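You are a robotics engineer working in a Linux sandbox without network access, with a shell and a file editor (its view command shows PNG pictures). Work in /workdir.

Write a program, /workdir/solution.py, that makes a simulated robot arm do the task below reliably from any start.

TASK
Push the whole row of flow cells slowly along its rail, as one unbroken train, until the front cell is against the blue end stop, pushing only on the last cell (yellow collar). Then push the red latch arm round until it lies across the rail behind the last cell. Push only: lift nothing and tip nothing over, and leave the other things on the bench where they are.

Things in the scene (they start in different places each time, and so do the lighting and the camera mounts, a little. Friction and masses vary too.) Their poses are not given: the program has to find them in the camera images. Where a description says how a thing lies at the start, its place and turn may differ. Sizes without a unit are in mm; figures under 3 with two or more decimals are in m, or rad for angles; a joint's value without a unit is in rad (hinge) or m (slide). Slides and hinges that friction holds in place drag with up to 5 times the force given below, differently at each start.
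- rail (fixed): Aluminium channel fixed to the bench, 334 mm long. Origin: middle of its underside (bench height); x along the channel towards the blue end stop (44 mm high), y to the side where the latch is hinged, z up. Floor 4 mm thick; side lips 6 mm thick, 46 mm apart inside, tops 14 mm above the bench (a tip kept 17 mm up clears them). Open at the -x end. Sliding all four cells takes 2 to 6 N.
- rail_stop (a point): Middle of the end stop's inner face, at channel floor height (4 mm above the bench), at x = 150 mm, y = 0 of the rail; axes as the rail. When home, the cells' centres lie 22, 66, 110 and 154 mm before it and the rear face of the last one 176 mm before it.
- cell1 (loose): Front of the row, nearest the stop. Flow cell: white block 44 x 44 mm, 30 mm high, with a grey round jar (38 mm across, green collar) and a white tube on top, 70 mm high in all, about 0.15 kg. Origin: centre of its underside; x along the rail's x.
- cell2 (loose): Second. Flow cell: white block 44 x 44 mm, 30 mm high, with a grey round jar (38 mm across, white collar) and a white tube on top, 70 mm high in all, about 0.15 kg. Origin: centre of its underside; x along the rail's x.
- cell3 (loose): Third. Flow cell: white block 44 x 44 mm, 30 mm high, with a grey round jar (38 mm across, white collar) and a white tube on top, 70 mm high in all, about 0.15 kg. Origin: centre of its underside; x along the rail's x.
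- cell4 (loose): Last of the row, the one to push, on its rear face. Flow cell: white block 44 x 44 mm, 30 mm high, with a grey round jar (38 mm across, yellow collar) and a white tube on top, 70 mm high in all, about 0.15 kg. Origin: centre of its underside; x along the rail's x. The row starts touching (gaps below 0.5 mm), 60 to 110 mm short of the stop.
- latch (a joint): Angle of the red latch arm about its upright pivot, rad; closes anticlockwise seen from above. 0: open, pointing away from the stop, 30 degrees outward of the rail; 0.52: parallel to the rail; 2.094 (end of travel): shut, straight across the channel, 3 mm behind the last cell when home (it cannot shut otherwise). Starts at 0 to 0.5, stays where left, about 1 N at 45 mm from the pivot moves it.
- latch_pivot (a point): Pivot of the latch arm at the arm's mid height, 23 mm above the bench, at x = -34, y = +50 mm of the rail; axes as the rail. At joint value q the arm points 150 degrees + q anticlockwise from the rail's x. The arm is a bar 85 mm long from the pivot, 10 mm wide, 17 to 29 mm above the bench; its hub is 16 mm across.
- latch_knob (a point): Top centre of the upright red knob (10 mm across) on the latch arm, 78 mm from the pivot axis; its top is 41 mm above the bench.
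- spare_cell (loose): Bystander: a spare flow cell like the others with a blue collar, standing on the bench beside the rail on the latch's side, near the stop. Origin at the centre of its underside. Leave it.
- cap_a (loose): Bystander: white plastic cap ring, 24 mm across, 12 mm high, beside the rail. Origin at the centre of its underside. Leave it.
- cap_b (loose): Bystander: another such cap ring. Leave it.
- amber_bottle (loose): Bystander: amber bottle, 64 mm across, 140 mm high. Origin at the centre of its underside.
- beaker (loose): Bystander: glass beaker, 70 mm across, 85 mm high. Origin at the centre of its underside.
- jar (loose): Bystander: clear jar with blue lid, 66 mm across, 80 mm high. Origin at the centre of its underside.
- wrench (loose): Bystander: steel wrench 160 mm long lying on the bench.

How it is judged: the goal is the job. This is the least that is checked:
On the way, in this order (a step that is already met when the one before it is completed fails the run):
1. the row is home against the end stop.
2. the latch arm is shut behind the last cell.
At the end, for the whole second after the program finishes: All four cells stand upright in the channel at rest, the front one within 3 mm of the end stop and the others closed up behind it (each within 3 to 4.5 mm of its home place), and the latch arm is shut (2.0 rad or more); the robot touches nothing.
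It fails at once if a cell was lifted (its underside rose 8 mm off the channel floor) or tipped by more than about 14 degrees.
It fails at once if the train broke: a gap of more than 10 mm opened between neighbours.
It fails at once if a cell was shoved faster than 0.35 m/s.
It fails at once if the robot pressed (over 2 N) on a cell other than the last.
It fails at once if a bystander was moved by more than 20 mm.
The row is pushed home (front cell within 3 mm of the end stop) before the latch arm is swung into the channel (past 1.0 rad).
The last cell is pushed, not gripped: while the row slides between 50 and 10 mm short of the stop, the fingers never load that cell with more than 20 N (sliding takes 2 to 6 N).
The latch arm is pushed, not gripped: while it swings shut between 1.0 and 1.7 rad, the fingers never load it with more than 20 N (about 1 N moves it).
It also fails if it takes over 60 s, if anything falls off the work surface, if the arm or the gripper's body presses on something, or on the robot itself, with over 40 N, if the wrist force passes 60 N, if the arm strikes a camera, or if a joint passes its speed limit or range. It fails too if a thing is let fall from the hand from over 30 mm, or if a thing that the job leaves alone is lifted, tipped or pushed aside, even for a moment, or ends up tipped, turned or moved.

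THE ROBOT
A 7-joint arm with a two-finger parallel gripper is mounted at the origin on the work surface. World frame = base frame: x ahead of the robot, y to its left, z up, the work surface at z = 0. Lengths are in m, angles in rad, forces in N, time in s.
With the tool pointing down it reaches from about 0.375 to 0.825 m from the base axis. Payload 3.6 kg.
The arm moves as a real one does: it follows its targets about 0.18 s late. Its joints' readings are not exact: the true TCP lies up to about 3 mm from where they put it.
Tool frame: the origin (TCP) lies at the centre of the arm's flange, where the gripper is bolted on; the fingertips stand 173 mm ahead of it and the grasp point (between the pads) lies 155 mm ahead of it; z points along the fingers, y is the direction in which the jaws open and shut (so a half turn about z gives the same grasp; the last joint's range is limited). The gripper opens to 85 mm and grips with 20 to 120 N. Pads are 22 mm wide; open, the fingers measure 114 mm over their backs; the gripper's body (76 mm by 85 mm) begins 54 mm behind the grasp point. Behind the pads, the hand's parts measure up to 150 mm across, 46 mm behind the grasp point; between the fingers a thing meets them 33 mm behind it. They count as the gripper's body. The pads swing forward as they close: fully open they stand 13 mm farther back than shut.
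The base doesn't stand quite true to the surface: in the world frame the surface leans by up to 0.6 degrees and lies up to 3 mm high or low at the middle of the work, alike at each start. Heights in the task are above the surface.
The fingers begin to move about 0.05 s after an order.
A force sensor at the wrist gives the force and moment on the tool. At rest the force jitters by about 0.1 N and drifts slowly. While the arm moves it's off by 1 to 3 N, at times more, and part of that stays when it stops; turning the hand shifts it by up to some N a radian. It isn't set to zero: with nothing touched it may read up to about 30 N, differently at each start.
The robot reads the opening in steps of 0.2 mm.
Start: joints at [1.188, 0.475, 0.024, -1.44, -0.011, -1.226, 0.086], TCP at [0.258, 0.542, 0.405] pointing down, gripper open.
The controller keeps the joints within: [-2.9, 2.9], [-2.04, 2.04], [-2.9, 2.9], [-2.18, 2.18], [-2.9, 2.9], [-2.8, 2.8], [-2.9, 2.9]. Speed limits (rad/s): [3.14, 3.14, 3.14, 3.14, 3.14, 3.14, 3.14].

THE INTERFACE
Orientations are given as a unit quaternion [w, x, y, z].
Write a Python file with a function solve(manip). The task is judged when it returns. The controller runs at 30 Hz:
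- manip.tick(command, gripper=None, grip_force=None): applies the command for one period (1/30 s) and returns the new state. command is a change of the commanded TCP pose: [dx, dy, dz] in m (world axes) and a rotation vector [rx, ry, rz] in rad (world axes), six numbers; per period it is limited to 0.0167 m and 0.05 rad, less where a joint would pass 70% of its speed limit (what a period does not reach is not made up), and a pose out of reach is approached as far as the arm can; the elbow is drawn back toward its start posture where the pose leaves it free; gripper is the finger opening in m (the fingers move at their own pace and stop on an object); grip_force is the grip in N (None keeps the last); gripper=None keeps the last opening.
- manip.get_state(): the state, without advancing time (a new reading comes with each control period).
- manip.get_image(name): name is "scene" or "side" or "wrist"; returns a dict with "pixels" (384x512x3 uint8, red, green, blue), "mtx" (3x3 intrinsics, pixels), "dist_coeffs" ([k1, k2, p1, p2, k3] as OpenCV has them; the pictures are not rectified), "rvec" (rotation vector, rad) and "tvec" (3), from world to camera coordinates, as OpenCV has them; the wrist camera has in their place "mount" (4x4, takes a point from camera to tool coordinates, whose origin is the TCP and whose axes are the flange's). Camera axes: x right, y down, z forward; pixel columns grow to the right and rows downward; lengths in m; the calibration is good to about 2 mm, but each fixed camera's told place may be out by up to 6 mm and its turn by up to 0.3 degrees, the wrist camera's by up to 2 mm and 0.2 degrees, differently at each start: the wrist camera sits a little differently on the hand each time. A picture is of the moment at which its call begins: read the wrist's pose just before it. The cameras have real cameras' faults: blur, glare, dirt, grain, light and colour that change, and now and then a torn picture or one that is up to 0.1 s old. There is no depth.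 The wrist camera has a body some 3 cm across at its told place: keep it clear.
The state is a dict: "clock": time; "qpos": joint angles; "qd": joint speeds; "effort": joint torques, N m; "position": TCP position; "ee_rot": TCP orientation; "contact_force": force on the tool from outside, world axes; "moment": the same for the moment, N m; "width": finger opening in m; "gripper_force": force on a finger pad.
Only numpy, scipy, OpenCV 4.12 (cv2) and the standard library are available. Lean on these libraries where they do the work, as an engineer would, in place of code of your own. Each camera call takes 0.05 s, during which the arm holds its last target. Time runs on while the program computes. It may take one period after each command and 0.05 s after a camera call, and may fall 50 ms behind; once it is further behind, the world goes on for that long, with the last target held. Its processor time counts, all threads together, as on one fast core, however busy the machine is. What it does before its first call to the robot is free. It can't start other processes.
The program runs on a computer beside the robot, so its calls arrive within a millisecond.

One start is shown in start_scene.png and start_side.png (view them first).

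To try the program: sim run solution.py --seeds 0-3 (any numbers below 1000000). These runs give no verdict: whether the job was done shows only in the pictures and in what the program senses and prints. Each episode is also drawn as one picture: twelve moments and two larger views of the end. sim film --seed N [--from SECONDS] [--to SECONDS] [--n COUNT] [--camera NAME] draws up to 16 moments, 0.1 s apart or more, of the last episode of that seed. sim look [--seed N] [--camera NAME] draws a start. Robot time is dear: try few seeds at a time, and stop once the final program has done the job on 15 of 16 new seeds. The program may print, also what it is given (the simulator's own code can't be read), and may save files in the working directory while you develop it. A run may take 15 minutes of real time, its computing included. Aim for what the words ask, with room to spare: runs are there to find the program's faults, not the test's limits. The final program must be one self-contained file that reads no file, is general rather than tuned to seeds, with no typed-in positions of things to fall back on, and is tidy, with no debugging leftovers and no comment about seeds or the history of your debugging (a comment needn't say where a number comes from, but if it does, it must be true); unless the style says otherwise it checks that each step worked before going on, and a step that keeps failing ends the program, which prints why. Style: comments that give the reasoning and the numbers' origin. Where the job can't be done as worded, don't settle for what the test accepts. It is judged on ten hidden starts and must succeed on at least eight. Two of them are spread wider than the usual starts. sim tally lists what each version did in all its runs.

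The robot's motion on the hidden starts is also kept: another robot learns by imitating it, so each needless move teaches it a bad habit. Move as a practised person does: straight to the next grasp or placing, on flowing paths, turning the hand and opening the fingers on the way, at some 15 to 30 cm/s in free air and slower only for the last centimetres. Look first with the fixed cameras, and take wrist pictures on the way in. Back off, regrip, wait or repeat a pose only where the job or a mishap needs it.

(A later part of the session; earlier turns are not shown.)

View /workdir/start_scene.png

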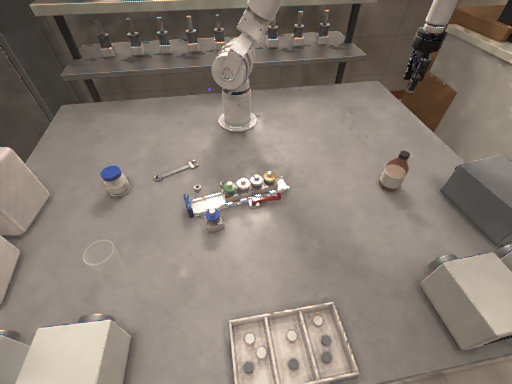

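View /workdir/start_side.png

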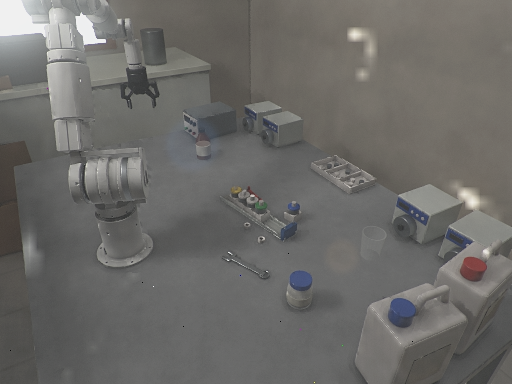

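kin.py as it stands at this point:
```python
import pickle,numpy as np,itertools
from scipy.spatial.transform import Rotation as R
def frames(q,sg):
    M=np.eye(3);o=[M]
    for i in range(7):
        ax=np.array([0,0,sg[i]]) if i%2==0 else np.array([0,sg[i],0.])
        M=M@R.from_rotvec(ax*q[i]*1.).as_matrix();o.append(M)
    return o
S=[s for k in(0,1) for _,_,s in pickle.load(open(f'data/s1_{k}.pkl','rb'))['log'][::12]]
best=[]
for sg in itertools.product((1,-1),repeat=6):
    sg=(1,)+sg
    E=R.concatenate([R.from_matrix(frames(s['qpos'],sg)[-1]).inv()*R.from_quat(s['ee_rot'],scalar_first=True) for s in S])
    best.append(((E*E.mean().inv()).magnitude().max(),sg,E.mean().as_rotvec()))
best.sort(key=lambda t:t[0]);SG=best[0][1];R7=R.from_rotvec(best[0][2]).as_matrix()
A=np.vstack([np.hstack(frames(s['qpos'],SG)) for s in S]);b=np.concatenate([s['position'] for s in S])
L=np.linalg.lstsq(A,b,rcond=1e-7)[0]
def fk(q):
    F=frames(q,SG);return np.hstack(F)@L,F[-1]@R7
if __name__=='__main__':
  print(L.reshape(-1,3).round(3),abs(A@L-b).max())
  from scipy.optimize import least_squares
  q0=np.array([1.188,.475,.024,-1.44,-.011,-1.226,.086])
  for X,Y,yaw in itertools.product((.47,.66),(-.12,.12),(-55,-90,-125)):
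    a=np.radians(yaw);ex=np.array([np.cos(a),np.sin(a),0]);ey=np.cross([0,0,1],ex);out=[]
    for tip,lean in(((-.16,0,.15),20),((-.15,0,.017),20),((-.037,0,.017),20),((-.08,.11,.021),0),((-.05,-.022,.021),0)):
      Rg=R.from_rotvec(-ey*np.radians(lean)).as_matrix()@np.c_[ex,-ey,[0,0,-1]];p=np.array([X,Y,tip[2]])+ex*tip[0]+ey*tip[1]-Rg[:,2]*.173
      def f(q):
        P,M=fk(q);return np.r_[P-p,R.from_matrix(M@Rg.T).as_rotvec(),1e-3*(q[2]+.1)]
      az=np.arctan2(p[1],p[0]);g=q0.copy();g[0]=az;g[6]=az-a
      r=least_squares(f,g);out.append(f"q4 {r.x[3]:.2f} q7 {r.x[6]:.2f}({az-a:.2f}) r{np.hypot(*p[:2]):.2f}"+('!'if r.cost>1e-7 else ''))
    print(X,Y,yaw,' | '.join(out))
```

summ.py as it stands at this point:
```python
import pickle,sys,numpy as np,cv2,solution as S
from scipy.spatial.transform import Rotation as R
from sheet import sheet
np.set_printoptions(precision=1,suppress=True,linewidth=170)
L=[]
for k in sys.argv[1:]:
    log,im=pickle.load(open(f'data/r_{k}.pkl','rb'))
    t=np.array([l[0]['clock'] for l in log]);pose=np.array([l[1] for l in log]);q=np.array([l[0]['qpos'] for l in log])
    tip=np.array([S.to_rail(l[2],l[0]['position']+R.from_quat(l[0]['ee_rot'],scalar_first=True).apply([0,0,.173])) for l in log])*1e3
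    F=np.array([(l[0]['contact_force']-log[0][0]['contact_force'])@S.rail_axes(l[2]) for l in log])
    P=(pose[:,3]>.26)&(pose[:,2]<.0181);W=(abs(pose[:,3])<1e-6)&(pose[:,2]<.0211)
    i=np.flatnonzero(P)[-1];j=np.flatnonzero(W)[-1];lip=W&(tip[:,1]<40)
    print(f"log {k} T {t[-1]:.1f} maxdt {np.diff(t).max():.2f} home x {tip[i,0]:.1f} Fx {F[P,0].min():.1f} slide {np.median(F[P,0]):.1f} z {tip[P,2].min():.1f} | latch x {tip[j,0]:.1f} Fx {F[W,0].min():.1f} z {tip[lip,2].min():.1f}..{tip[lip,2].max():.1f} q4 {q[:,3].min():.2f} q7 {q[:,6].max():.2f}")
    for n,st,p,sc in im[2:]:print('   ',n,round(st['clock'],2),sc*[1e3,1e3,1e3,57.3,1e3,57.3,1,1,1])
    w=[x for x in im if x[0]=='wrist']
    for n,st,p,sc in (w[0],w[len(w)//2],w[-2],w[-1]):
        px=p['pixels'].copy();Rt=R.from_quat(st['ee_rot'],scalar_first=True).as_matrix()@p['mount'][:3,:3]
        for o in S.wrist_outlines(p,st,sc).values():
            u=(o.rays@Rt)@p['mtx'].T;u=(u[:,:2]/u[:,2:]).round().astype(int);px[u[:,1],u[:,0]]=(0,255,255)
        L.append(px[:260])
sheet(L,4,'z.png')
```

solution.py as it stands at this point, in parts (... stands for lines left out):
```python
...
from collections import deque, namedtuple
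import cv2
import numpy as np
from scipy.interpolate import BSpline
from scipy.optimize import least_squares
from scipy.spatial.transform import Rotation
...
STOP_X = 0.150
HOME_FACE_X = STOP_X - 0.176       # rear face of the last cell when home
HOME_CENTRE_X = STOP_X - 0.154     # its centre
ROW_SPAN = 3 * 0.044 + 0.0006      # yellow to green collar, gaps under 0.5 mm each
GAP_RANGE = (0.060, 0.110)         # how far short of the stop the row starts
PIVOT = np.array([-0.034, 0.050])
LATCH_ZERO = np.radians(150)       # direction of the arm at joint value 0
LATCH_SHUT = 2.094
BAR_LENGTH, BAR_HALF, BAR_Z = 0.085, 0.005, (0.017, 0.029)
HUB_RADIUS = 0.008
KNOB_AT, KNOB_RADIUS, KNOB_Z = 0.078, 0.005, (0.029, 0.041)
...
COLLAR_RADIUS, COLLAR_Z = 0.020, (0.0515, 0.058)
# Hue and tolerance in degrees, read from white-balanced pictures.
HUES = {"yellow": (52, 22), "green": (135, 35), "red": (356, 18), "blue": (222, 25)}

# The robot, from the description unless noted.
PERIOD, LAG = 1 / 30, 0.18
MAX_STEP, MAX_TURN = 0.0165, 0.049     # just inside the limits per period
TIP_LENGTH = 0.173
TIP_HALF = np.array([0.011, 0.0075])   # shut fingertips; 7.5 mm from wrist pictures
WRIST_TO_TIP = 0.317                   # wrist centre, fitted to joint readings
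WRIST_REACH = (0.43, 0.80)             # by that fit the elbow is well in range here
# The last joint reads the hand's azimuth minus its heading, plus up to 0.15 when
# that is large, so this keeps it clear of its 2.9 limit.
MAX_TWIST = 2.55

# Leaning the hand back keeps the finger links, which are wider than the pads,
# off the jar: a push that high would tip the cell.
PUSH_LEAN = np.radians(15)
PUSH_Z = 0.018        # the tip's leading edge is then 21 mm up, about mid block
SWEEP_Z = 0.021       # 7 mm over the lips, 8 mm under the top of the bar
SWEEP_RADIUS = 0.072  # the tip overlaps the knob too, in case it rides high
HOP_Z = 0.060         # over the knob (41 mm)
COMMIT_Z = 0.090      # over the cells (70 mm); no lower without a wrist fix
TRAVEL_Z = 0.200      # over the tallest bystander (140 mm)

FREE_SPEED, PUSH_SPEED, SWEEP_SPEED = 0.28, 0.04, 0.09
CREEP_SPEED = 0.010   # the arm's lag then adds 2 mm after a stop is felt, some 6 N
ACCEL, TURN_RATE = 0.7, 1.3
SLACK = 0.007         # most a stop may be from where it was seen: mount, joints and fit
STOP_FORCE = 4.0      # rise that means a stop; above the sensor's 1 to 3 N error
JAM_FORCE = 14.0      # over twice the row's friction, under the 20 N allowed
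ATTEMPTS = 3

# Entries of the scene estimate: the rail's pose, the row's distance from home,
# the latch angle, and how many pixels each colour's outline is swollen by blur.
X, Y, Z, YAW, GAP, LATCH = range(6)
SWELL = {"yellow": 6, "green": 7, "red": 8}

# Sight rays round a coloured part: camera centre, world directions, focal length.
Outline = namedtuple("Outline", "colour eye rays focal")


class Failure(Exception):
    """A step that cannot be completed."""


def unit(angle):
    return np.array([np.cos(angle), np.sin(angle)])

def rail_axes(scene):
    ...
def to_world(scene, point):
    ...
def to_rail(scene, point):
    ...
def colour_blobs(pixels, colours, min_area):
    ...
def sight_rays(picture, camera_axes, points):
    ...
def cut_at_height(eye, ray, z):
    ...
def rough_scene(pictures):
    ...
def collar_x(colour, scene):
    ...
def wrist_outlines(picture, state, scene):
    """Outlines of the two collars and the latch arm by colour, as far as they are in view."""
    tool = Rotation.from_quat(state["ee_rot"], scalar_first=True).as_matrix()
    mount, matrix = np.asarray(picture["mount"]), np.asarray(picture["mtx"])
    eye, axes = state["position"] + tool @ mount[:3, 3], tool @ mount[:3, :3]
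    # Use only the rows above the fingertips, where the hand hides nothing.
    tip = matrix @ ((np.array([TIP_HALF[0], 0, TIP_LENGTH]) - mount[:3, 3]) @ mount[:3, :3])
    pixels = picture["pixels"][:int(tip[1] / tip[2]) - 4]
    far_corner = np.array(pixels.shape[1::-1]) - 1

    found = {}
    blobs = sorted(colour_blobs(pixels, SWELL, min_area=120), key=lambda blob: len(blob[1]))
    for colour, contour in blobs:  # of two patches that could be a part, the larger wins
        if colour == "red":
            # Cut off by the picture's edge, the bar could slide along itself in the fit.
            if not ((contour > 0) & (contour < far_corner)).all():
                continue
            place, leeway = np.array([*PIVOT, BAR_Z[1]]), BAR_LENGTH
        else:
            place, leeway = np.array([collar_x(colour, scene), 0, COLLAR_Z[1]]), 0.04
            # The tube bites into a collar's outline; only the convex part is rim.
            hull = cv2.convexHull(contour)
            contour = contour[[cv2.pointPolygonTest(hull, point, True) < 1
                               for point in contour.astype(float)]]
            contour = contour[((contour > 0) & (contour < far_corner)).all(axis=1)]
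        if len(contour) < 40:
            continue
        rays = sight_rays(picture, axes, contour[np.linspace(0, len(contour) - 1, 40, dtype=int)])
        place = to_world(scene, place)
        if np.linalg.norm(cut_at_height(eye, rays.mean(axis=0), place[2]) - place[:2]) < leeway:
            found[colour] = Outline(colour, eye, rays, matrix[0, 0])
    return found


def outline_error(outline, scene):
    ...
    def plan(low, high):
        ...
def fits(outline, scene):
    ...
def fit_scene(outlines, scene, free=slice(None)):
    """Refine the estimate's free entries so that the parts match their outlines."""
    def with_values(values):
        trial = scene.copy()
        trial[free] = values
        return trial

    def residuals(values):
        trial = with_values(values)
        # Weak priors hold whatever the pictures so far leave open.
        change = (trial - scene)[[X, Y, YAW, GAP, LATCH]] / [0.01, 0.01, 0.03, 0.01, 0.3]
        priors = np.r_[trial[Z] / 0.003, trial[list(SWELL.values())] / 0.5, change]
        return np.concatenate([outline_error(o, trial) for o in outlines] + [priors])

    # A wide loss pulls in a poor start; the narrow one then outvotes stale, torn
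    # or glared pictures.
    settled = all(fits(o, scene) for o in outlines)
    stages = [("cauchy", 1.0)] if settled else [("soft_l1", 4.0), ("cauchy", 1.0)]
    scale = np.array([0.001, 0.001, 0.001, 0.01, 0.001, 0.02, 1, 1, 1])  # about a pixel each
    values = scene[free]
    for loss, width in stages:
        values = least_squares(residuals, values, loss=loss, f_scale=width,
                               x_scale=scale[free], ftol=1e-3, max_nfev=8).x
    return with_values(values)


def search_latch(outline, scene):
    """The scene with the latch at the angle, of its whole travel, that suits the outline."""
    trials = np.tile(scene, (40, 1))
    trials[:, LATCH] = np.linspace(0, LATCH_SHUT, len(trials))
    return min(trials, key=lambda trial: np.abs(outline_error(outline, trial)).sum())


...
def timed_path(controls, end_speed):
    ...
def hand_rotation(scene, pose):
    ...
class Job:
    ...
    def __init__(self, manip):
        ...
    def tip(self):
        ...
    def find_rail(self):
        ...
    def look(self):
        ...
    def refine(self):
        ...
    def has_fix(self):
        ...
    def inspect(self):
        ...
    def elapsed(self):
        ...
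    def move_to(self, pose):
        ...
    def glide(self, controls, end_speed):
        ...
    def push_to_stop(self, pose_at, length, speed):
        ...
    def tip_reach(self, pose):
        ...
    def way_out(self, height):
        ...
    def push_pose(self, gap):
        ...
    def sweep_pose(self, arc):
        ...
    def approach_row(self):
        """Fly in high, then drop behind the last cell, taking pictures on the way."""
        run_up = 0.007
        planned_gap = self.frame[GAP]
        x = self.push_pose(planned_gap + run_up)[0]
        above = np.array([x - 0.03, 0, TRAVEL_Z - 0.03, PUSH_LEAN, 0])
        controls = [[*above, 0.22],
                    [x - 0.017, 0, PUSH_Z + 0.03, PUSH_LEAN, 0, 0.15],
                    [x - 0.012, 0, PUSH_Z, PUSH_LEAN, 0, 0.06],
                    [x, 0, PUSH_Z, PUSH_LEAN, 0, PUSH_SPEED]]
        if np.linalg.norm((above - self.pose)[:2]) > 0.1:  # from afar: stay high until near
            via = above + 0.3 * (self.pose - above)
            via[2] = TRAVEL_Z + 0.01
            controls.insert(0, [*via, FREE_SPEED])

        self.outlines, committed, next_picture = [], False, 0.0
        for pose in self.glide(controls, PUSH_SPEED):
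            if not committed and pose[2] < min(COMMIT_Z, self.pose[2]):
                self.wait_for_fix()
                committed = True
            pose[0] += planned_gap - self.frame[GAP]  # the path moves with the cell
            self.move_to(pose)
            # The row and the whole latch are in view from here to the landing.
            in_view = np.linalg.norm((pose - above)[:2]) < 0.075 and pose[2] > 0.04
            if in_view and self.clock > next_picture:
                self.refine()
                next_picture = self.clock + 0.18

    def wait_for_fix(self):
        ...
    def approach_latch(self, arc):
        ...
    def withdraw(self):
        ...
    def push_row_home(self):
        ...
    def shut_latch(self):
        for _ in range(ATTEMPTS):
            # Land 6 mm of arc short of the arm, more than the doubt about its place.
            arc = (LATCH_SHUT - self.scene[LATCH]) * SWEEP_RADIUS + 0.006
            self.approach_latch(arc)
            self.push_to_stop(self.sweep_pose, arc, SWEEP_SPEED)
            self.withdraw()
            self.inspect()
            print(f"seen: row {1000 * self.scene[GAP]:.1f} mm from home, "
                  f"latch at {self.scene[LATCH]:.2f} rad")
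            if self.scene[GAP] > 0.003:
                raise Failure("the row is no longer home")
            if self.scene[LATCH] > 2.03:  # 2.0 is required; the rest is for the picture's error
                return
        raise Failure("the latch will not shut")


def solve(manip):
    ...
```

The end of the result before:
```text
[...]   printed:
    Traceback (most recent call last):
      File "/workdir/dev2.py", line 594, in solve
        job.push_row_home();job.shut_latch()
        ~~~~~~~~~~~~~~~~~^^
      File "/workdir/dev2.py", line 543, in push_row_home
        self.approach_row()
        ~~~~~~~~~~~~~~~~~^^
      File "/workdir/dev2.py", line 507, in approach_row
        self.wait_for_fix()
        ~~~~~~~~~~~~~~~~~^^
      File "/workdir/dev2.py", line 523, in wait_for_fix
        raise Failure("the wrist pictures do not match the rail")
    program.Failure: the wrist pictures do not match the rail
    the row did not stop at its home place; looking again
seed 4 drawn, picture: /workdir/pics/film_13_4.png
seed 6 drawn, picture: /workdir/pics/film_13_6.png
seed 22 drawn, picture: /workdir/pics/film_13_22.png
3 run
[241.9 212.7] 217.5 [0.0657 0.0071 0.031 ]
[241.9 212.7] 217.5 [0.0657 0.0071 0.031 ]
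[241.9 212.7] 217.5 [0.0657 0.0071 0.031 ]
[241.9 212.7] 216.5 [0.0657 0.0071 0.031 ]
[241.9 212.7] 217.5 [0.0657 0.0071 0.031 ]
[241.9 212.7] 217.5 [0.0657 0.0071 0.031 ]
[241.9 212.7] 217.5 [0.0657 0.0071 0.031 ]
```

```bash
cd /workdir; python3 - <<'E'
s=open('solution.py').read()
def rep(a,b):
    global s
    assert s.count(a)==1,a
    s=s.replace(a,b)
rep('''            # Cut off by the picture's edge, the bar could slide along itself in the fit.
            if not ((contour > 0) & (contour < far_corner)).all():
                continue
''','''            # The hub lies towards the top; without it the fit could slide along the bar.
            if contour.min() == 0 or contour[:, 0].max() == far_corner[0]:
                continue
''')
rep('''            contour = contour[((contour > 0) & (contour < far_corner)).all(axis=1)]
''','''        contour = contour[((contour > 0) & (contour < far_corner)).all(axis=1)]
''')
rep('''TIP_HALF = np.array([0.011, 0.0075])   # shut fingertips; 7.5 mm from wrist pictures
''','''# Half size of the shut fingertips as the wrist camera sees them.  The pads are
# 22 mm wide, but both the pictures and the contacts put their edge 8 mm ahead.
TIP_HALF = np.array([0.008, 0.0075])
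''')
rep('''            # Land 6 mm of arc short of the arm, more than the doubt about its place.
            arc = (LATCH_SHUT - self.scene[LATCH]) * SWEEP_RADIUS + 0.006''','''            arc = (LATCH_SHUT - self.scene[LATCH]) * SWEEP_RADIUS + SLACK''')
rep('''        run_up = 0.007
''','')
rep("planned_gap + run_up","planned_gap + SLACK")
rep("x - 0.03, 0, TRAVEL_Z","x - 0.033, 0, TRAVEL_Z")
rep("[x - 0.017, 0, PUSH_Z + 0.03","[x - 0.02, 0, PUSH_Z + 0.03")
open('solution.py','w').write(s)
d=open('dev2.py').read()
open('dev2.py','w').write(s+'\n'+d[d.rindex('def solve'):])
E
sim run dev2.py --seeds 4,5
```

```text
seed 4: ran (19.63 s)
  peaks (forces smoothed over 0.04 s; joint_speed as a share of its limit): {'wrist_N': 10.92, 'joint_speed': 0.32}
  printed:
    the row did not stop at its home place; looking again
    push True [-34.96246997   1.20844096  18.40416035] 9.2333
    seen: row 0.0 mm from home, latch at 1.31 rad
    push True [-48.54604058 -22.05195402  21.49246077] 15.1833
    seen: row 0.2 mm from home, latch at 2.09 rad
    floor (true 4): [[9.7, -1.8], [9.1, -1.7], [8.3, -1.4], [7.6, -2.0], [6.9, -1.4], [6.5, -0.3]]
seed 5: ran (19.83 s)
  peaks (forces smoothed over 0.04 s; joint_speed as a share of its limit): {'wrist_N': 10.58, 'joint_speed': 0.31}
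  printed:
    the row did not stop at its home place; looking again
    push True [-36.07086303   0.95825215  18.49940797] 9.7
    seen: row 0.1 mm from home, latch at 1.41 rad
    push True [-50.27285275 -23.52515309  21.22721456] 15.25
    seen: row 0.1 mm from home, latch at 2.08 rad
    floor (true 4): [[7.5, -1.7], [7.0, -1.7], [6.5, -1.1], [6.1, -1.4], [5.7, -1.3], [5.5, 2.9]]
seed 4 drawn, picture: /workdir/pics/film_15_4.png
seed 5 drawn, picture: /workdir/pics/film_15_5.png
2 run
```

```bash
cd /workdir; python3 - <<'E'
s=open('solution.py').read()
a=s.index('PUSH_Z = 0.018');b=s.index('SWEEP_RADIUS = 0.072')
s=s[:a]+'''# Measured on the channel floor, the tips run 2 mm lower than these two figures.
PUSH_Z = 0.020        # the tip's leading edge is then about mid block
SWEEP_Z = 0.023       # some 7 mm over the lips and 8 mm under the top of the bar
'''+s[b:]
open('solution.py','w').write(s)
E
cat > t5.py <<'E'
import numpy as np,itertools,solution as S
from kin import fk,R
from scipy.optimize import least_squares
q0=np.array([1.188,.475,.024,-1.44,-.011,-1.226,.086])
for X,Y,yaw in itertools.product((.44,.67),(-.15,.13),(-50,-90,-132)):
    sc=np.r_[X,Y,0,np.radians(yaw),np.zeros(5)];out=[]
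    for pose in((-.18,0,.15,.26,0),(-.15,0,.02,.26,0),(-.034,0,.02,.26,0),(-.08,.11,.023,0,0),(-.047,-.022,.023,0,0)):
        pose=np.array(pose);Rg=S.hand_rotation(sc,pose).as_matrix();p=S.to_world(sc,pose[:3])-Rg[:,2]*.173
        def f(q):
            P,M=fk(q);return np.r_[P-p,R.from_matrix(M@Rg.T).as_rotvec(),1e-3*(q[2]+.05)]
        az=np.arctan2(p[1],p[0]);g=q0.copy();g[0]=az;g[6]=az-sc[3]
        r=least_squares(f,g);out.append(f"q4 {r.x[3]:.2f} q7 {r.x[6]:.2f}"+('!'if r.cost>1e-7 else ''))
    print(X,Y,yaw,' | '.join(out))
E
python3 t5.py; sed -n '300,600p' solution.py
```

View /workdir/pics/film_15_4.png

```text
0.44 -0.15 -50 q4 -2.30 q7 1.55 | q4 -2.42 q7 1.83 | q4 -2.27 q7 1.57 | q4 -2.00 q7 0.89 | q4 -2.15 q7 0.72
0.44 -0.15 -90 q4 -2.00 q7 2.09 | q4 -2.14 q7 2.21 | q4 -2.16 q7 2.03 | q4 -1.77 q7 1.49 | q4 -2.11 q7 1.39
0.44 -0.15 -132 q4 -1.52 q7 2.50 | q4 -1.69 q7 2.53 | q4 -1.91 q7 2.45 | q4 -1.64 q7 2.07 | q4 -2.02 q7 2.14
0.44 0.13 -50 q4 -2.06 q7 2.05 | q4 -2.19 q7 2.16 | q4 -2.20 q7 1.98 | q4 -1.81 q7 1.42 | q4 -2.12 q7 1.32
0.44 0.13 -90 q4 -1.61 q7 2.44 | q4 -1.77 q7 2.48 | q4 -1.97 q7 2.39 | q4 -1.67 q7 1.98 | q4 -2.05 q7 2.03
0.44 0.13 -132 q4 -1.23 q7 2.61 | q4 -1.43 q7 2.63 | q4 -1.78 q7 2.68 | q4 -1.67 q7 2.54 | q4 -1.95 q7 2.60
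0.67 -0.15 -50 q4 -1.87 q7 1.26 | q4 -1.93 q7 1.37 | q4 -1.69 q7 1.09 | q4 -1.28 q7 0.88 | q4 -1.52 q7 0.71
0.67 -0.15 -90 q4 -1.32 q7 1.89 | q4 -1.44 q7 1.93 | q4 -1.45 q7 1.77 | q4 -0.94 q7 1.52 | q4 -1.45 q7 1.45
0.67 -0.15 -132 q4 -0.68 q7 2.46 | q4 -0.86 q7 2.46 | q4 -1.13 q7 2.35 | q4 -0.84 q7 2.17 | q4 -1.32 q7 2.19
0.67 0.13 -50 q4 -1.59 q7 1.67 | q4 -1.68 q7 1.73 | q4 -1.58 q7 1.53 | q4 -1.09 q7 1.26 | q4 -1.50 q7 1.15
0.67 0.13 -90 q4 -0.90 q7 2.18 | q4 -1.08 q7 2.20 | q4 -1.29 q7 2.10 | q4 -0.85 q7 1.87 | q4 -1.40 q7 1.87
0.67 0.13 -132 q4 -0.29 q7 2.67! | q4 -0.60 q7 2.71 | q4 -0.99 q7 2.63 | q4 -0.83 q7 2.51 | q4 -1.26 q7 2.58
    spans = len(controls) - 2
    knots = np.r_[0, 0, np.arange(spans + 1), spans, spans]
    rows = BSpline(knots, np.array(controls), 2)(np.linspace(0, spans, 60 * spans))
    steps = np.diff(rows, axis=0)
    length = np.maximum(np.linalg.norm(steps[:, :3], axis=1), 1e-9)
    turn = np.linalg.norm(steps[:, 3:5], axis=1) / length
    bend = np.linalg.norm(np.diff(steps[:, :3] / length[:, None], axis=0), axis=1) / length[1:]
    speed = np.r_[0, np.minimum.reduce([rows[1:-1, 5], TURN_RATE / (turn[1:] + 1e-9),
                                        np.sqrt(ACCEL / (bend + 1e-9))]), end_speed]
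    for i, step in enumerate(length):
        speed[i + 1] = min(speed[i + 1], np.sqrt(speed[i] ** 2 + 2 * ACCEL * step))
    for i, step in reversed(list(enumerate(length))):
        speed[i] = min(speed[i], np.sqrt(speed[i + 1] ** 2 + 2 * ACCEL * step))
    return np.r_[0, np.cumsum(2 * length / (speed[1:] + speed[:-1]))], rows[:, :5]


def hand_rotation(scene, pose):
    """Orientation for a pose: tip x, y, z, lean and heading in the rail's frame.

    Heading 0 puts the camera ahead of the fingers.  Near the arm's limits the
    hand turns less, or tilts across the rail; pushing with the tip allows both.
    """
    lean, heading = pose[3:]
    along, across, _ = rail_axes(scene).T
    wrist = to_world(scene, pose[:3]) - along * WRIST_TO_TIP * np.sin(lean)
    radius, azimuth = np.hypot(*wrist[:2]), np.arctan2(wrist[1], wrist[0])
    shift = (np.clip(radius, *WRIST_REACH) - radius) * np.sign(across @ wrist)
    tilt = np.clip(shift / WRIST_TO_TIP, -0.22, 0.22)
    heading = max(scene[YAW] + heading, azimuth - MAX_TWIST)
    return (Rotation.from_rotvec(-lean * across - tilt * along)
            * Rotation.from_euler("xz", [np.pi, heading]))


class Job:
    """Carries out the task, keeping the scene estimate and the commanded pose."""

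    def __init__(self, manip):
        self.manip = manip
        self.scene = self.find_rail()
        self.frame = self.scene.copy()  # follows the estimate smoothly; paths use it
        self.outlines = []
        self.state = manip.get_state()
        self.position = self.state["position"].copy()
        self.rotation = Rotation.from_quat(self.state["ee_rot"], scalar_first=True)
        self.clock = self.state["clock"]
        tip = self.tip()
        self.targets = deque([(self.clock, *tip)], maxlen=12)
        self.trim = np.zeros(3)
        self.backed_off = None  # a pose just clear of the latest push
        side = self.rotation.apply([1, 0, 0])
        self.pose = np.r_[to_rail(self.frame, tip), 0,
                          np.arctan2(side[1], side[0]) - self.frame[YAW]]

    # Sensing

    def tip(self):
        """Where the joints say the fingertips are, in the world."""
        rotation = Rotation.from_quat(self.state["ee_rot"], scalar_first=True)
        return self.state["position"] + rotation.apply([0, 0, TIP_LENGTH])

    def find_rail(self):
        for _ in range(2 * ATTEMPTS):
            scene = rough_scene([self.manip.get_image(name) for name in ("scene", "side")])
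            if scene is not None:
                return scene
        raise Failure("the fixed cameras do not show the row of cells")

    def look(self):
        state = self.manip.get_state()
        return wrist_outlines(self.manip.get_image("wrist"), state, self.scene)

    def refine(self):
        """Add a wrist picture to the estimate, which rests on the last five or so."""
        seen = self.look()
        if "red" in seen and len(seen) >= 2:  # the latch fixes the rail, a collar the row
            self.outlines = (self.outlines + list(seen.values()))[-14:]
            self.scene = fit_scene(self.outlines, self.scene)

    def has_fix(self):
        """Whether at least two outlines each of the latch and of collars fit the estimate."""
        good = [o.colour == "red" for o in self.outlines if fits(o, self.scene)]
        return min(good.count(True), good.count(False)) >= 2

    def inspect(self):
        """Measure the latch angle and the row's gap afresh, from above the latch."""
        for _ in range(2 * ATTEMPTS):
            seen = self.look()
            if "red" in seen:
                # Letting the rail shift too measures both against the pivot as seen now.
                scene = fit_scene(list(seen.values()), search_latch(seen["red"], self.scene),
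                                  free=[X, Y, GAP, LATCH])
                if fits(seen["red"], scene):
                    self.scene[[GAP, LATCH]] = scene[[GAP, LATCH]]
                    return
            self.move_to(self.pose)
        raise Failure("the wrist camera cannot make out the latch")

    # Moving

    def elapsed(self):
        """How far to advance a path: the time since last asked, so that it keeps
        its pace across a picture, but never enough to make the hand jump."""
        now = self.manip.get_state()["clock"]
        step, self.clock = np.clip(now - self.clock, PERIOD, 2.5 * PERIOD), now
        return step

    def move_to(self, pose):
        """Command one period towards a pose, with the fingers shut."""
        self.pose = pose
        self.frame += 0.2 * (self.scene - self.frame)
        target = to_world(self.frame, pose[:3])
        turn = (hand_rotation(self.frame, pose) * self.rotation.inv()).as_rotvec()
        turn *= MAX_TURN / max(np.linalg.norm(turn), MAX_TURN)
        self.rotation = Rotation.from_rotvec(turn) * self.rotation
        step = target + self.trim - self.rotation.apply([0, 0, TIP_LENGTH]) - self.position
        step *= MAX_STEP / max(np.linalg.norm(step), MAX_STEP)
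        self.position += step
        self.state = self.manip.tick(np.r_[step, turn], gripper=0.0)

        # The arm settles a millimetre or two off its target.  Trim that out at
        # low speed, where the error against the delayed target is not just lag.
        self.targets.append((self.state["clock"], *target))
        times, *history = np.array(self.targets).T
        due = np.array([np.interp(times[-1] - LAG, times, axis) for axis in history])
        if np.linalg.norm(target - due) < 0.1 * LAG:
            self.trim = np.clip(self.trim + 2 * PERIOD * (due - self.tip()), -0.006, 0.006)

    def glide(self, controls, end_speed):
        """Yield the poses, one a period, of a smooth path from the present pose."""
        times, rows = timed_path([[*self.pose, FREE_SPEED]] + controls, end_speed)
        t = 0.0
        while t < times[-1]:
            t += self.elapsed()
            yield np.array([np.interp(t, times, column) for column in rows.T])

    def push_to_stop(self, pose_at, length, speed):
        """Push along a track until its hard stop is felt; True if that is where expected.

        pose_at maps the distance still to go to a pose.  The force is compared
        with its value while sliding, which cancels friction and sensor bias.
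        """
        free_force = self.state["contact_force"].copy()
        sliding = deque([free_force], maxlen=15)
        recent = deque(maxlen=2)
        end = to_world(self.frame, pose_at(0)[:3])
        final_direction = end - to_world(self.frame, pose_at(0.001)[:3])
        final_direction /= np.linalg.norm(final_direction)
        remaining = length
        while remaining > -2 * SLACK:  # the arm gives a few mm under load
            # Brake gently (0.15 m/s^2) to a creep just before the stop is due.
            braking = np.sqrt(CREEP_SPEED ** 2 + 2 * 0.15 * max(remaining - SLACK / 2, 0))
            remaining -= min(speed, braking) * self.elapsed()
            self.move_to(pose_at(remaining))
            self.backed_off = pose_at(remaining + 0.016)
            recent.append(self.state["contact_force"])
            force = np.mean(recent, axis=0)
            short = (end - self.tip()) @ final_direction
            if short > SLACK:
                sliding.append(force)
            rise = (np.median(sliding, axis=0) - force) @ final_direction
            if (short < SLACK and rise > STOP_FORCE
                    or np.linalg.norm(force - free_force) > JAM_FORCE):
                return abs(short) < SLACK
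        return False

    def tip_reach(self, pose):
        """How far the fingertips' leading edge lies ahead of their centre, along the rail."""
        along = rail_axes(self.frame)[:, 0]
        return np.abs(hand_rotation(self.frame, pose).inv().apply(along)[:2]) @ TIP_HALF

    def way_out(self, height):
        """Path controls that leave a push: level at first, so as to drag nothing upwards."""
        x, y, _, lean, _ = self.backed_off
        return [[*(self.pose + self.backed_off) / 2, 0.15], [*self.backed_off, 0.15],
                [x - 0.008, y, height, lean, 0, 0.2]]

    # The steps of the task

    def push_pose(self, gap):
        """Pose that touches the last cell when the row is that far from home."""
        pose = np.array([HOME_FACE_X - gap, 0, PUSH_Z, PUSH_LEAN, 0])
        pose[0] -= self.tip_reach(pose)
        return pose

    def sweep_pose(self, arc):
        """Pose on the circle about the pivot, that much arc before the latch is shut."""
        pose = np.array([PIVOT[0], PIVOT[1] - SWEEP_RADIUS, SWEEP_Z, 0, 0])
        shut = complex(-BAR_HALF - self.tip_reach(pose), -SWEEP_RADIUS)
        tip = shut * np.exp(-1j * arc / SWEEP_RADIUS)
        pose[:2] = PIVOT + [tip.real, tip.imag]
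        return pose

    def approach_row(self):
        """Fly in high, then drop behind the last cell, taking pictures on the way."""
        planned_gap = self.frame[GAP]
        x = self.push_pose(planned_gap + SLACK)[0]
        above = np.array([x - 0.033, 0, TRAVEL_Z - 0.03, PUSH_LEAN, 0])
        controls = [[*above, 0.22],
                    [x - 0.02, 0, PUSH_Z + 0.03, PUSH_LEAN, 0, 0.15],
                    [x - 0.012, 0, PUSH_Z, PUSH_LEAN, 0, 0.06],
                    [x, 0, PUSH_Z, PUSH_LEAN, 0, PUSH_SPEED]]
        if np.linalg.norm((above - self.pose)[:2]) > 0.1:  # from afar: stay high until near
            via = above + 0.3 * (self.pose - above)
            via[2] = TRAVEL_Z + 0.01
            controls.insert(0, [*via, FREE_SPEED])

        self.outlines, committed, next_picture = [], False, 0.0
        for pose in self.glide(controls, PUSH_SPEED):
            if not committed and pose[2] < min(COMMIT_Z, self.pose[2]):
                self.wait_for_fix()
                committed = True
            pose[0] += planned_gap - self.frame[GAP]  # the path moves with the cell
            self.move_to(pose)
            # The row and the whole latch are in view from here to the landing.
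            in_view = np.linalg.norm((pose - above)[:2]) < 0.075 and pose[2] > 0.04
            if in_view and self.clock > next_picture:
                self.refine()
                next_picture = self.clock + 0.18

    def wait_for_fix(self):
        for _ in range(5 * ATTEMPTS):
            if self.has_fix():
                return
            self.move_to(self.pose)
            self.refine()
        raise Failure("the wrist pictures do not match the rail")

    def approach_latch(self, arc):
        """Back off, hop over the latch arm and come down behind it, already sweeping."""
        behind, start = self.sweep_pose(arc + 0.010), self.sweep_pose(arc)
        controls = self.way_out(HOP_Z) if self.pose[2] < HOP_Z else []
        controls += [[*behind[:2], HOP_Z + 0.01, 0, 0, 0.2],
                     [*behind, SWEEP_SPEED],
                     [*start, SWEEP_SPEED]]
        for pose in self.glide(controls, SWEEP_SPEED):
            self.move_to(pose)

    def withdraw(self):
        for pose in self.glide(self.way_out(COMMIT_Z + 0.01), 0):
            self.move_to(pose)
        for _ in range(round(LAG / PERIOD)):  # let the arm catch up before any picture
            self.move_to(self.pose)

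    def push_row_home(self):
        for _ in range(ATTEMPTS):
            self.approach_row()
            start = self.push_pose(0)[0] - self.pose[0]
            if self.push_to_stop(self.push_pose, start, PUSH_SPEED):
                self.scene[GAP] = 0
                return
            print("the row did not stop at its home place; looking again")
            self.scene[GAP] = np.clip(self.push_pose(0)[0] - to_rail(self.frame, self.tip())[0],
                                      0, self.scene[GAP])
            self.withdraw()
            self.frame[GAP] = self.scene[GAP]
        raise Failure("the row cannot be pushed home")

    def shut_latch(self):
        for _ in range(ATTEMPTS):
            arc = (LATCH_SHUT - self.scene[LATCH]) * SWEEP_RADIUS + SLACK
            self.approach_latch(arc)
            self.push_to_stop(self.sweep_pose, arc, SWEEP_SPEED)
            self.withdraw()
            self.inspect()
            print(f"seen: row {1000 * self.scene[GAP]:.1f} mm from home, "
                  f"latch at {self.scene[LATCH]:.2f} rad")
            if self.scene[GAP] > 0.003:
                raise Failure("the row is no longer home")
            if self.scene[LATCH] > 2.03:  # 2.0 is required; the rest is for the picture's error
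                return
        raise Failure("the latch will not shut")


def solve(manip):
    try:
        job = Job(manip)
        job.push_row_home()
        job.shut_latch()
        print("done: the row is home and the latch is shut")
    except Failure as failure:
        print(f"stopped: {failure}")
```

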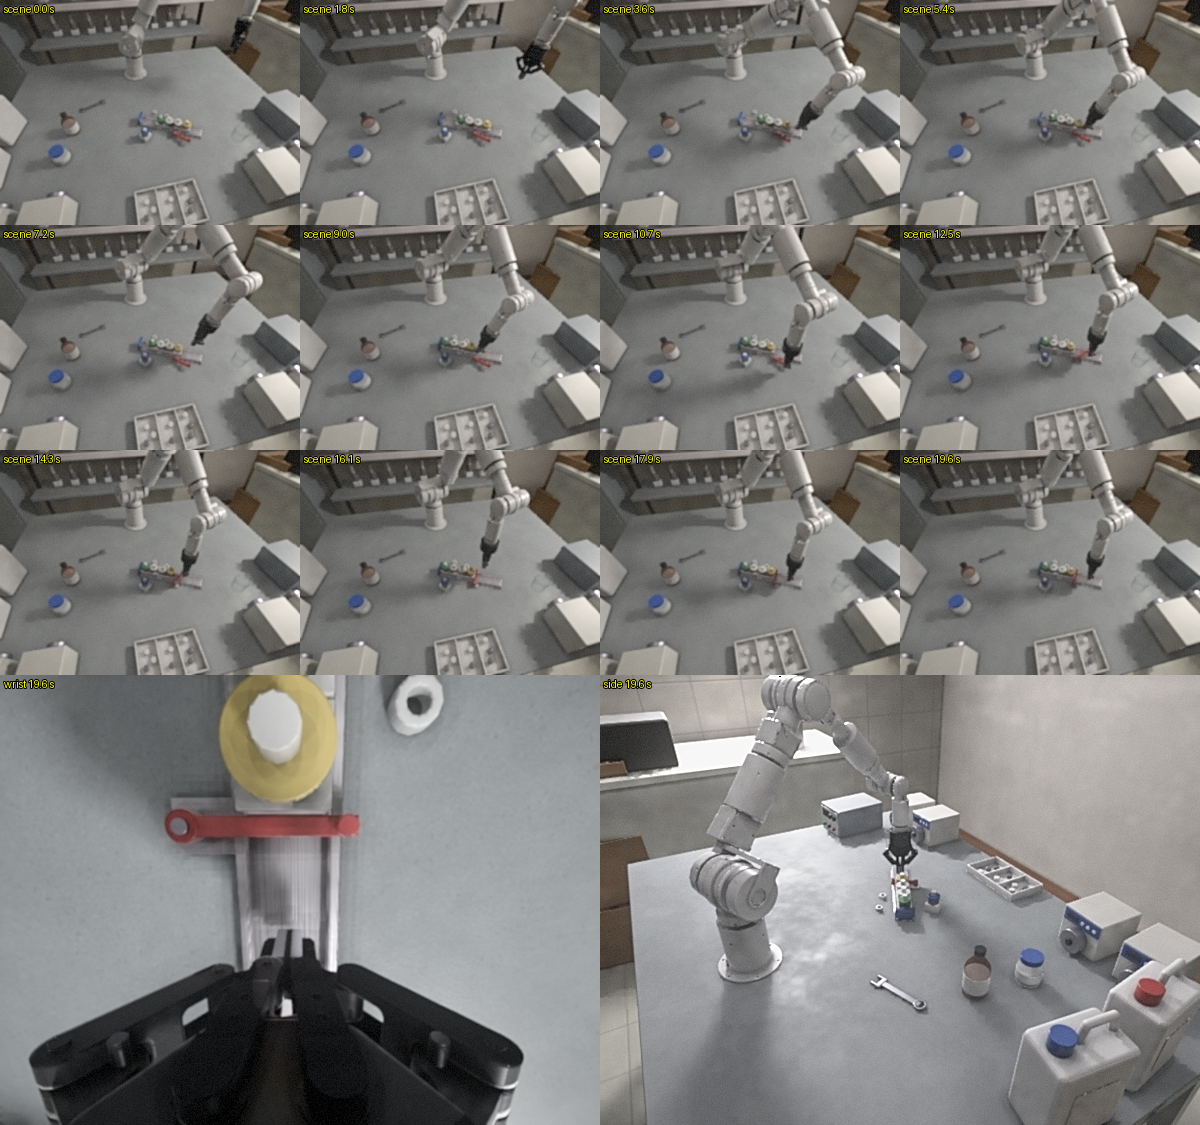

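```bash
cd /workdir; sed -i 's/-0.22, 0.22)/-0.26, 0.26)/' solution.py; cat > t6.py <<'E'
import pickle,numpy as np,solution as S,time
np.set_printoptions(precision=1,suppress=True,linewidth=170)
def run(w,log,stale):
    j=S.Job.__new__(S.Job);j.scene=w[0][3].copy();j.outlines=[];H=[];fx=[];T=0
    for i,(n,st,p,sc) in enumerate(w):
        if i in stale: st=min((l[0] for l in log),key=lambda s:abs(s['clock']-st['clock']-.1))
        j.look=lambda:S.wrist_outlines(p,st,j.scene);t=time.time();j.refine();T=max(T,time.time()-t);s=j.scene
        H.append(np.r_[S.to_world(s,np.array([-.026-s[4],0,.02])),S.to_world(s,np.array([-.034,.05,.02]))]);fx.append(int(j.has_fix()))
    return np.array(H)*1e3,fx,T
for k in range(1,7):
    log,im=pickle.load(open(f'data/r_{k}.pkl','rb'));w=[x for x in im if x[0]=='wrist'][:-1]
    H0,_,_=run(w,log,())
    for stale in((),(0,),(1,),(2,),(3,),(4,),(5,),(0,1),(4,5)):
        H,fx,T=run(w,log,stale);print(k,stale,abs(H-H0[-1]).max(1),fx,round(T,3))
E
python3 t6.py
```

```text
1 () [2.6 2.1 1.2 0.8 0.4 0. ] [0, 1, 1, 1, 1, 1] 0.054
1 (0,) [ 24.9 136.2  80.5   1.4   0.3   0.1] [0, 0, 0, 1, 1, 1] 0.117
1 (1,) [  2.6 148.    1.4   0.8   0.2   0.1] [0, 0, 1, 1, 1, 1] 0.099
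1 (2,) [2.6 2.1 5.8 1.9 0.5 0.3] [0, 1, 1, 1, 1, 1] 0.068
1 (3,) [2.6 2.1 1.2 3.5 1.4 1.3] [0, 1, 1, 1, 1, 1] 0.075
1 (4,) [2.6 2.1 1.2 0.8 3.1 3.1] [0, 1, 1, 1, 1, 1] 0.085
1 (5,) [2.6 2.1 1.2 0.8 0.4 0.6] [0, 1, 1, 1, 1, 1] 0.092
1 (0, 1) [24.9 14.9 23.3 19.  11.7  1.3] [0, 1, 0, 0, 0, 1] 0.143
1 (4, 5) [2.6 2.1 1.2 0.8 3.1 6.1] [0, 1, 1, 1, 1, 1] 0.109
2 () [1.7 0.9 0.7 0.5 0.3 0. ] [0, 1, 1, 1, 1, 1] 0.036
2 (0,) [59.9 59.9 59.9 59.9 59.9 59.9] [0, 0, 0, 0, 0, 0] 0.03
2 (1,) [ 1.7 86.8  0.9  0.5  0.3  0.1] [0, 0, 1, 1, 1, 1] 0.057
2 (2,) [1.7 0.9 3.9 0.6 0.3 0.2] [0, 1, 1, 1, 1, 1] 0.093
2 (3,) [1.7 0.9 0.7 1.5 0.6 0.3] [0, 1, 1, 1, 1, 1] 0.092
2 (4,) [1.7 0.9 0.7 0.5 0.7 0.3] [0, 1, 1, 1, 1, 1] 0.118
2 (5,) [1.7 0.9 0.7 0.5 0.3 0.3] [0, 1, 1, 1, 1, 1] 0.067
2 (0, 1) [59.9 32.5 24.1  8.8  8.6  0.1] [0, 0, 0, 1, 1, 1] 0.12
2 (4, 5) [1.7 0.9 0.7 0.5 0.7 1.1] [0, 1, 1, 1, 1, 1] 0.117
3 () [6.7 1.4 0.4 0.4 0.4 0. ] [0, 0, 1, 1, 1, 1] 0.02
3 (0,) [6.7 1.4 0.4 0.4 0.4 0. ] [0, 0, 1, 1, 1, 1] 0.021
3 (1,) [ 6.7 46.4 15.8  0.3  0.3  0.1] [0, 0, 0, 1, 1, 1] 0.046
3 (2,) [ 6.7  1.4 17.7  0.6  0.3  0.2] [0, 0, 0, 1, 1, 1] 0.069
3 (3,) [6.7 1.4 0.4 4.9 0.3 0.2] [0, 0, 1, 1, 1, 1] 0.043
3 (4,) [6.7 1.4 0.4 0.4 1.4 1.3] [0, 0, 1, 1, 1, 1] 0.054
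3 (5,) [6.7 1.4 0.4 0.4 0.4 0.3] [0, 0, 1, 1, 1, 1] 0.057
3 (0, 1) [ 6.7 46.4 15.8  0.3  0.3  0.1] [0, 0, 0, 1, 1, 1] 0.062
3 (4, 5) [ 6.7  1.4  0.4  0.4  1.4 17.6] [0, 0, 1, 1, 1, 1] 0.095
4 () [1.4 1.1 0.7 0.5 0.3 0. ] [0, 1, 1, 1, 1, 1] 0.035
4 (0,) [32.1 17.4 15.2  0.2  0.3  0. ] [0, 0, 0, 1, 1, 1] 0.084
4 (1,) [ 1.4 18.3  1.   0.4  0.3  0.1] [0, 0, 1, 1, 1, 1] 0.081
4 (2,) [1.4 1.1 1.5 0.9 0.7 0.3] [0, 1, 1, 1, 1, 1] 0.071
4 (3,) [1.4 1.1 0.7 1.7 1.  0.7] [0, 1, 1, 1, 1, 1] 0.085
4 (4,) [1.4 1.1 0.7 0.5 0.9 0.8] [0, 1, 1, 1, 1, 1] 0.083
4 (5,) [1.4 1.1 0.7 0.5 0.3 0.2] [0, 1, 1, 1, 1, 1] 0.084
4 (0, 1) [32.1 31.9 20.8 16.4  7.4  0.1] [0, 0, 0, 0, 1, 1] 0.094
4 (4, 5) [1.4 1.1 0.7 0.5 0.9 1. ] [0, 1, 1, 1, 1, 1] 0.099
5 () [2.7 1.4 0.9 0.7 0.4 0. ] [0, 1, 1, 1, 1, 1] 0.041
5 (0,) [30.  24.9  0.7  0.5  0.3  0. ] [0, 0, 1, 1, 1, 1] 0.084
5 (1,) [ 2.7 26.9  2.5  0.8  0.4  0.2] [0, 1, 1, 1, 1, 1] 0.069
5 (2,) [2.7 1.4 3.8 1.  0.5 0.1] [0, 1, 1, 1, 1, 1] 0.081
5 (3,) [2.7 1.4 0.9 2.4 0.7 0.2] [0, 1, 1, 1, 1, 1] 0.081
5 (4,) [2.7 1.4 0.9 0.7 1.8 1.1] [0, 1, 1, 1, 1, 1] 0.078
5 (5,) [2.7 1.4 0.9 0.7 0.4 0.6] [0, 1, 1, 1, 1, 1] 0.064
5 (0, 1) [30.  26.6 15.4  0.7  0.3  0.2] [0, 1, 1, 1, 1, 1] 0.111
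5 (4, 5) [2.7 1.4 0.9 0.7 1.8 3.1] [0, 1, 1, 1, 1, 1] 0.083
6 () [1.1 1.1 0.9 0.7 0.4 0. ] [0, 1, 1, 1, 1, 1] 0.043
6 (0,) [30.7 27.1 23.9  0.5  0.3  0. ] [0, 0, 1, 1, 1, 1] 0.088
6 (1,) [ 1.1 43.   1.   0.5  0.5  0.6] [0, 0, 1, 1, 1, 1] 0.075
6 (2,) [1.1 1.1 1.  0.7 0.4 0.1] [0, 1, 1, 1, 1, 1] 0.081
6 (3,) [1.1 1.1 0.9 0.9 0.5 0.2] [0, 1, 1, 1, 1, 1] 0.082
6 (4,) [1.1 1.1 0.9 0.7 1.  0.3] [0, 1, 1, 1, 1, 1] 0.09
6 (5,) [1.1 1.1 0.9 0.7 0.4 0.9] [0, 1, 1, 1, 1, 1] 0.083
6 (0, 1) [30.7 39.8 36.1 33.7 28.7  0.5] [0, 1, 1, 1, 1, 1] 0.124
6 (4, 5) [1.1 1.1 0.9 0.7 1.  2.3] [0, 1, 1, 1, 1, 1] 0.08
```

```bash
cd /workdir; python3 - <<'E'
s=open('solution.py').read()
def rep(a,b):
    global s
    assert s.count(a)==1,a
    s=s.replace(a,b)
a=s.index('    def refine(self)');b=s.index('    def inspect')
s=s[:a]+'''    def refine(self):
        """Take a wrist picture and rest the estimate on the pictures that agree.

        A stale or torn picture from a moving hand is out by up to centimetres,
        so each is fitted alone first and counts only if another bears it out.
        """
        seen = self.look()
        if "red" not in seen:
            return
        alone = fit_scene(list(seen.values()), self.scene)
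        good = [outline for outline in seen.values() if fits(outline, alone)]
        if len(good) < 2 or not fits(seen["red"], alone):  # it takes the latch and a collar
            return
        self.sightings.append(Sighting(alone, good))
        groups = [[other for other in self.sightings if agree(one.scene, other.scene)]
                  for one in reversed(self.sightings)]  # ties go to the nearer, later views
        group = max(groups, key=len)[-5:]
        if len(group) >= 2:
            self.scene = fit_scene([o for one in group for o in one.outlines], group[-1].scene)
            self.has_fix = True

'''+s[b:]
rep('''def search_latch(''','''def agree(one, other):
    """Whether two estimates put the last cell and the pivot within 4 mm of each other."""
    marks = [[to_world(scene, [collar_x("yellow", scene), 0, 0]), to_world(scene, [*PIVOT, 0])]
             for scene in (one, other)]
    return np.linalg.norm(np.subtract(*marks), axis=1).max() < 0.004


def search_latch(''')
rep('''Outline = namedtuple("Outline", "colour eye rays focal")
''','''Outline = namedtuple("Outline", "colour eye rays focal")
# One wrist picture: the scene estimate it gives alone, and its outlines.
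Sighting = namedtuple("Sighting", "scene outlines")
''')
rep("        self.outlines = []\n","        self.sightings, self.has_fix = [], False\n")
rep("        self.outlines, committed, next_picture = [], False, 0.0\n","        self.sightings, self.has_fix = [], False\n        committed, next_picture = False, 0.0\n")
rep("if self.has_fix():","if self.has_fix:")
rep('''    # A wide loss pulls in a poor start; the narrow one then outvotes stale, torn
    # or glared pictures.
''','''    # A wide loss pulls in a poor start; the narrow one then ignores the stretches
    # of outline that glare, dirt or a neighbour has spoilt.
''')
rep('''    def wait_for_fix(self):
''','''    def wait_for_fix(self):
        """Hold above the cells for more pictures, but only if those so far disagree."""
''')
rep('''    def withdraw(self):
''','''    def withdraw(self):
        """Rise clear of the cells, to where the wrist camera sees the latch."""
''')
rep('''    def push_row_home(self):
''','''    def push_row_home(self):
        """The row is home when the stop is felt where the pictures put it."""
''')
rep('''    def shut_latch(self):
''','''    def shut_latch(self):
        """The latch is shut when a picture shows it so; if not, sweep on from where it is."""
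''')
open('solution.py','w').write(s)
E
sed -i 's/j.outlines=\[\]/j.sightings=[];j.has_fix=False/; s/has_fix()/has_fix/' t6.py; python3 t6.py
```

```text
1 () [7.3 3.3 3.3 0.7 0.3 0. ] [0, 1, 1, 1, 1, 1] 0.04
1 (0,) [7.3 7.3 7.3 0.7 0.3 0. ] [0, 0, 0, 1, 1, 1] 0.054
1 (1,) [7.3 7.3 7.3 0.7 0.3 0. ] [0, 0, 0, 1, 1, 1] 0.054
1 (2,) [7.3 3.3 3.3 3.3 0.4 0.2] [0, 1, 1, 1, 1, 1] 0.048
1 (3,) [7.3 3.3 3.3 3.3 0.2 0.2] [0, 1, 1, 1, 1, 1] 0.047
1 (4,) [7.3 3.3 3.3 0.7 0.7 0.7] [0, 1, 1, 1, 1, 1] 0.054
1 (5,) [7.3 3.3 3.3 0.7 0.3 0.3] [0, 1, 1, 1, 1, 1] 0.053
1 (0, 1) [7.3 7.3 7.3 0.7 0.3 0. ] [0, 0, 0, 1, 1, 1] 0.048
1 (4, 5) [7.3 3.3 3.3 0.7 0.7 0.7] [0, 1, 1, 1, 1, 1] 0.039
2 () [7.3 0.9 0.7 0.5 0.3 0. ] [0, 1, 1, 1, 1, 1] 0.08
2 (0,) [7.3 7.3 0.5 0.4 0.1 0. ] [0, 0, 1, 1, 1, 1] 0.095
2 (1,) [7.3 7.3 0.8 0.5 0.2 0.1] [0, 0, 1, 1, 1, 1] 0.054
2 (2,) [7.3 0.9 0.9 0.6 0.3 0.1] [0, 1, 1, 1, 1, 1] 0.07
2 (3,) [7.3 0.9 0.7 0.7 0.4 0.1] [0, 1, 1, 1, 1, 1] 0.067
2 (4,) [7.3 0.9 0.7 0.5 0.5 0.2] [0, 1, 1, 1, 1, 1] 0.068
2 (5,) [7.3 0.9 0.7 0.5 0.3 0.3] [0, 1, 1, 1, 1, 1] 0.063
2 (0, 1) [7.3 7.3 7.3 0.4 0.1 0.1] [0, 0, 0, 1, 1, 1] 0.048
2 (4, 5) [7.3 0.9 0.7 0.5 0.5 0.5] [0, 1, 1, 1, 1, 1] 0.064
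3 () [6.7 6.7 0.4 0.4 0.4 0. ] [0, 0, 1, 1, 1, 1] 0.054
3 (0,) [6.7 6.7 0.4 0.4 0.4 0. ] [0, 0, 1, 1, 1, 1] 0.053
3 (1,) [6.7 6.7 6.7 0.4 0.4 0.1] [0, 0, 0, 1, 1, 1] 0.047
3 (2,) [6.7 6.7 6.7 0.3 0.4 0.1] [0, 0, 0, 1, 1, 1] 0.048
3 (3,) [6.7 6.7 0.4 0.4 0.5 0.1] [0, 0, 1, 1, 1, 1] 0.044
3 (4,) [6.7 6.7 0.4 0.4 0.4 0.4] [0, 0, 1, 1, 1, 1] 0.047
3 (5,) [6.7 6.7 0.4 0.4 0.4 0.4] [0, 0, 1, 1, 1, 1] 0.053
3 (0, 1) [6.7 6.7 6.7 0.4 0.4 0.1] [0, 0, 0, 1, 1, 1] 0.042
3 (4, 5) [6.7 6.7 0.4 0.4 0.4 0.4] [0, 0, 1, 1, 1, 1] 0.046
4 () [8.9 1.1 0.7 0.5 0.3 0. ] [0, 1, 1, 1, 1, 1] 0.079
4 (0,) [8.9 8.9 0.4 0.2 0.2 0. ] [0, 0, 1, 1, 1, 1] 0.081
4 (1,) [8.9 8.9 0.7 0.4 0.2 0.3] [0, 0, 1, 1, 1, 1] 0.084
4 (2,) [8.9 1.1 1.1 0.7 0.4 0.3] [0, 1, 1, 1, 1, 1] 0.083
4 (3,) [8.9 1.1 0.7 0.7 0.4 0.5] [0, 1, 1, 1, 1, 1] 0.079
4 (4,) [8.9 1.1 0.7 0.5 0.5 0.4] [0, 1, 1, 1, 1, 1] 0.078
4 (5,) [8.9 1.1 0.7 0.5 0.3 0.3] [0, 1, 1, 1, 1, 1] 0.045
4 (0, 1) [8.9 8.9 8.9 0.4 0.4 0.1] [0, 0, 0, 1, 1, 1] 0.041
4 (4, 5) [8.9 1.1 0.7 0.5 0.5 0.5] [0, 1, 1, 1, 1, 1] 0.046
5 () [5.2 1.3 0.9 0.7 0.4 0. ] [0, 1, 1, 1, 1, 1] 0.048
5 (0,) [5.2 5.2 0.7 0.5 0.2 0. ] [0, 0, 1, 1, 1, 1] 0.049
5 (1,) [5.2 5.2 1.  0.6 0.3 0.3] [0, 0, 1, 1, 1, 1] 0.046
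5 (2,) [5.2 1.3 1.3 0.9 0.5 0.1] [0, 1, 1, 1, 1, 1] 0.043
5 (3,) [5.2 1.3 0.9 0.9 0.6 0.2] [0, 1, 1, 1, 1, 1] 0.08
5 (4,) [5.2 1.3 0.9 0.7 0.7 0.3] [0, 1, 1, 1, 1, 1] 0.079
5 (5,) [5.2 1.3 0.9 0.7 0.4 0.4] [0, 1, 1, 1, 1, 1] 0.072
5 (0, 1) [5.2 5.2 5.2 0.4 0.2 0.2] [0, 0, 0, 1, 1, 1] 0.056
5 (4, 5) [5.2 1.3 0.9 0.7 0.7 0.7] [0, 1, 1, 1, 1, 1] 0.04
6 () [9.2 1.1 0.9 0.7 0.4 0. ] [0, 1, 1, 1, 1, 1] 0.066
6 (0,) [9.2 9.2 0.7 0.5 0.2 0. ] [0, 0, 1, 1, 1, 1] 0.061
6 (1,) [9.2 9.2 0.8 0.5 0.3 0.2] [0, 0, 1, 1, 1, 1] 0.059
6 (2,) [9.2 1.1 1.1 0.8 0.6 0.6] [0, 1, 1, 1, 1, 1] 0.067
6 (3,) [9.2 1.1 0.9 0.9 0.7 0.7] [0, 1, 1, 1, 1, 1] 0.06
6 (4,) [9.2 1.1 0.9 0.7 0.7 0.6] [0, 1, 1, 1, 1, 1] 0.067
6 (5,) [9.2 1.1 0.9 0.7 0.4 0.4] [0, 1, 1, 1, 1, 1] 0.08
6 (0, 1) [9.2 9.2 9.2 0.6 0.6 0.4] [0, 0, 0, 1, 1, 1] 0.06
6 (4, 5) [9.2 1.1 0.9 0.7 0.7 0.7] [0, 1, 1, 1, 1, 1] 0.064
```

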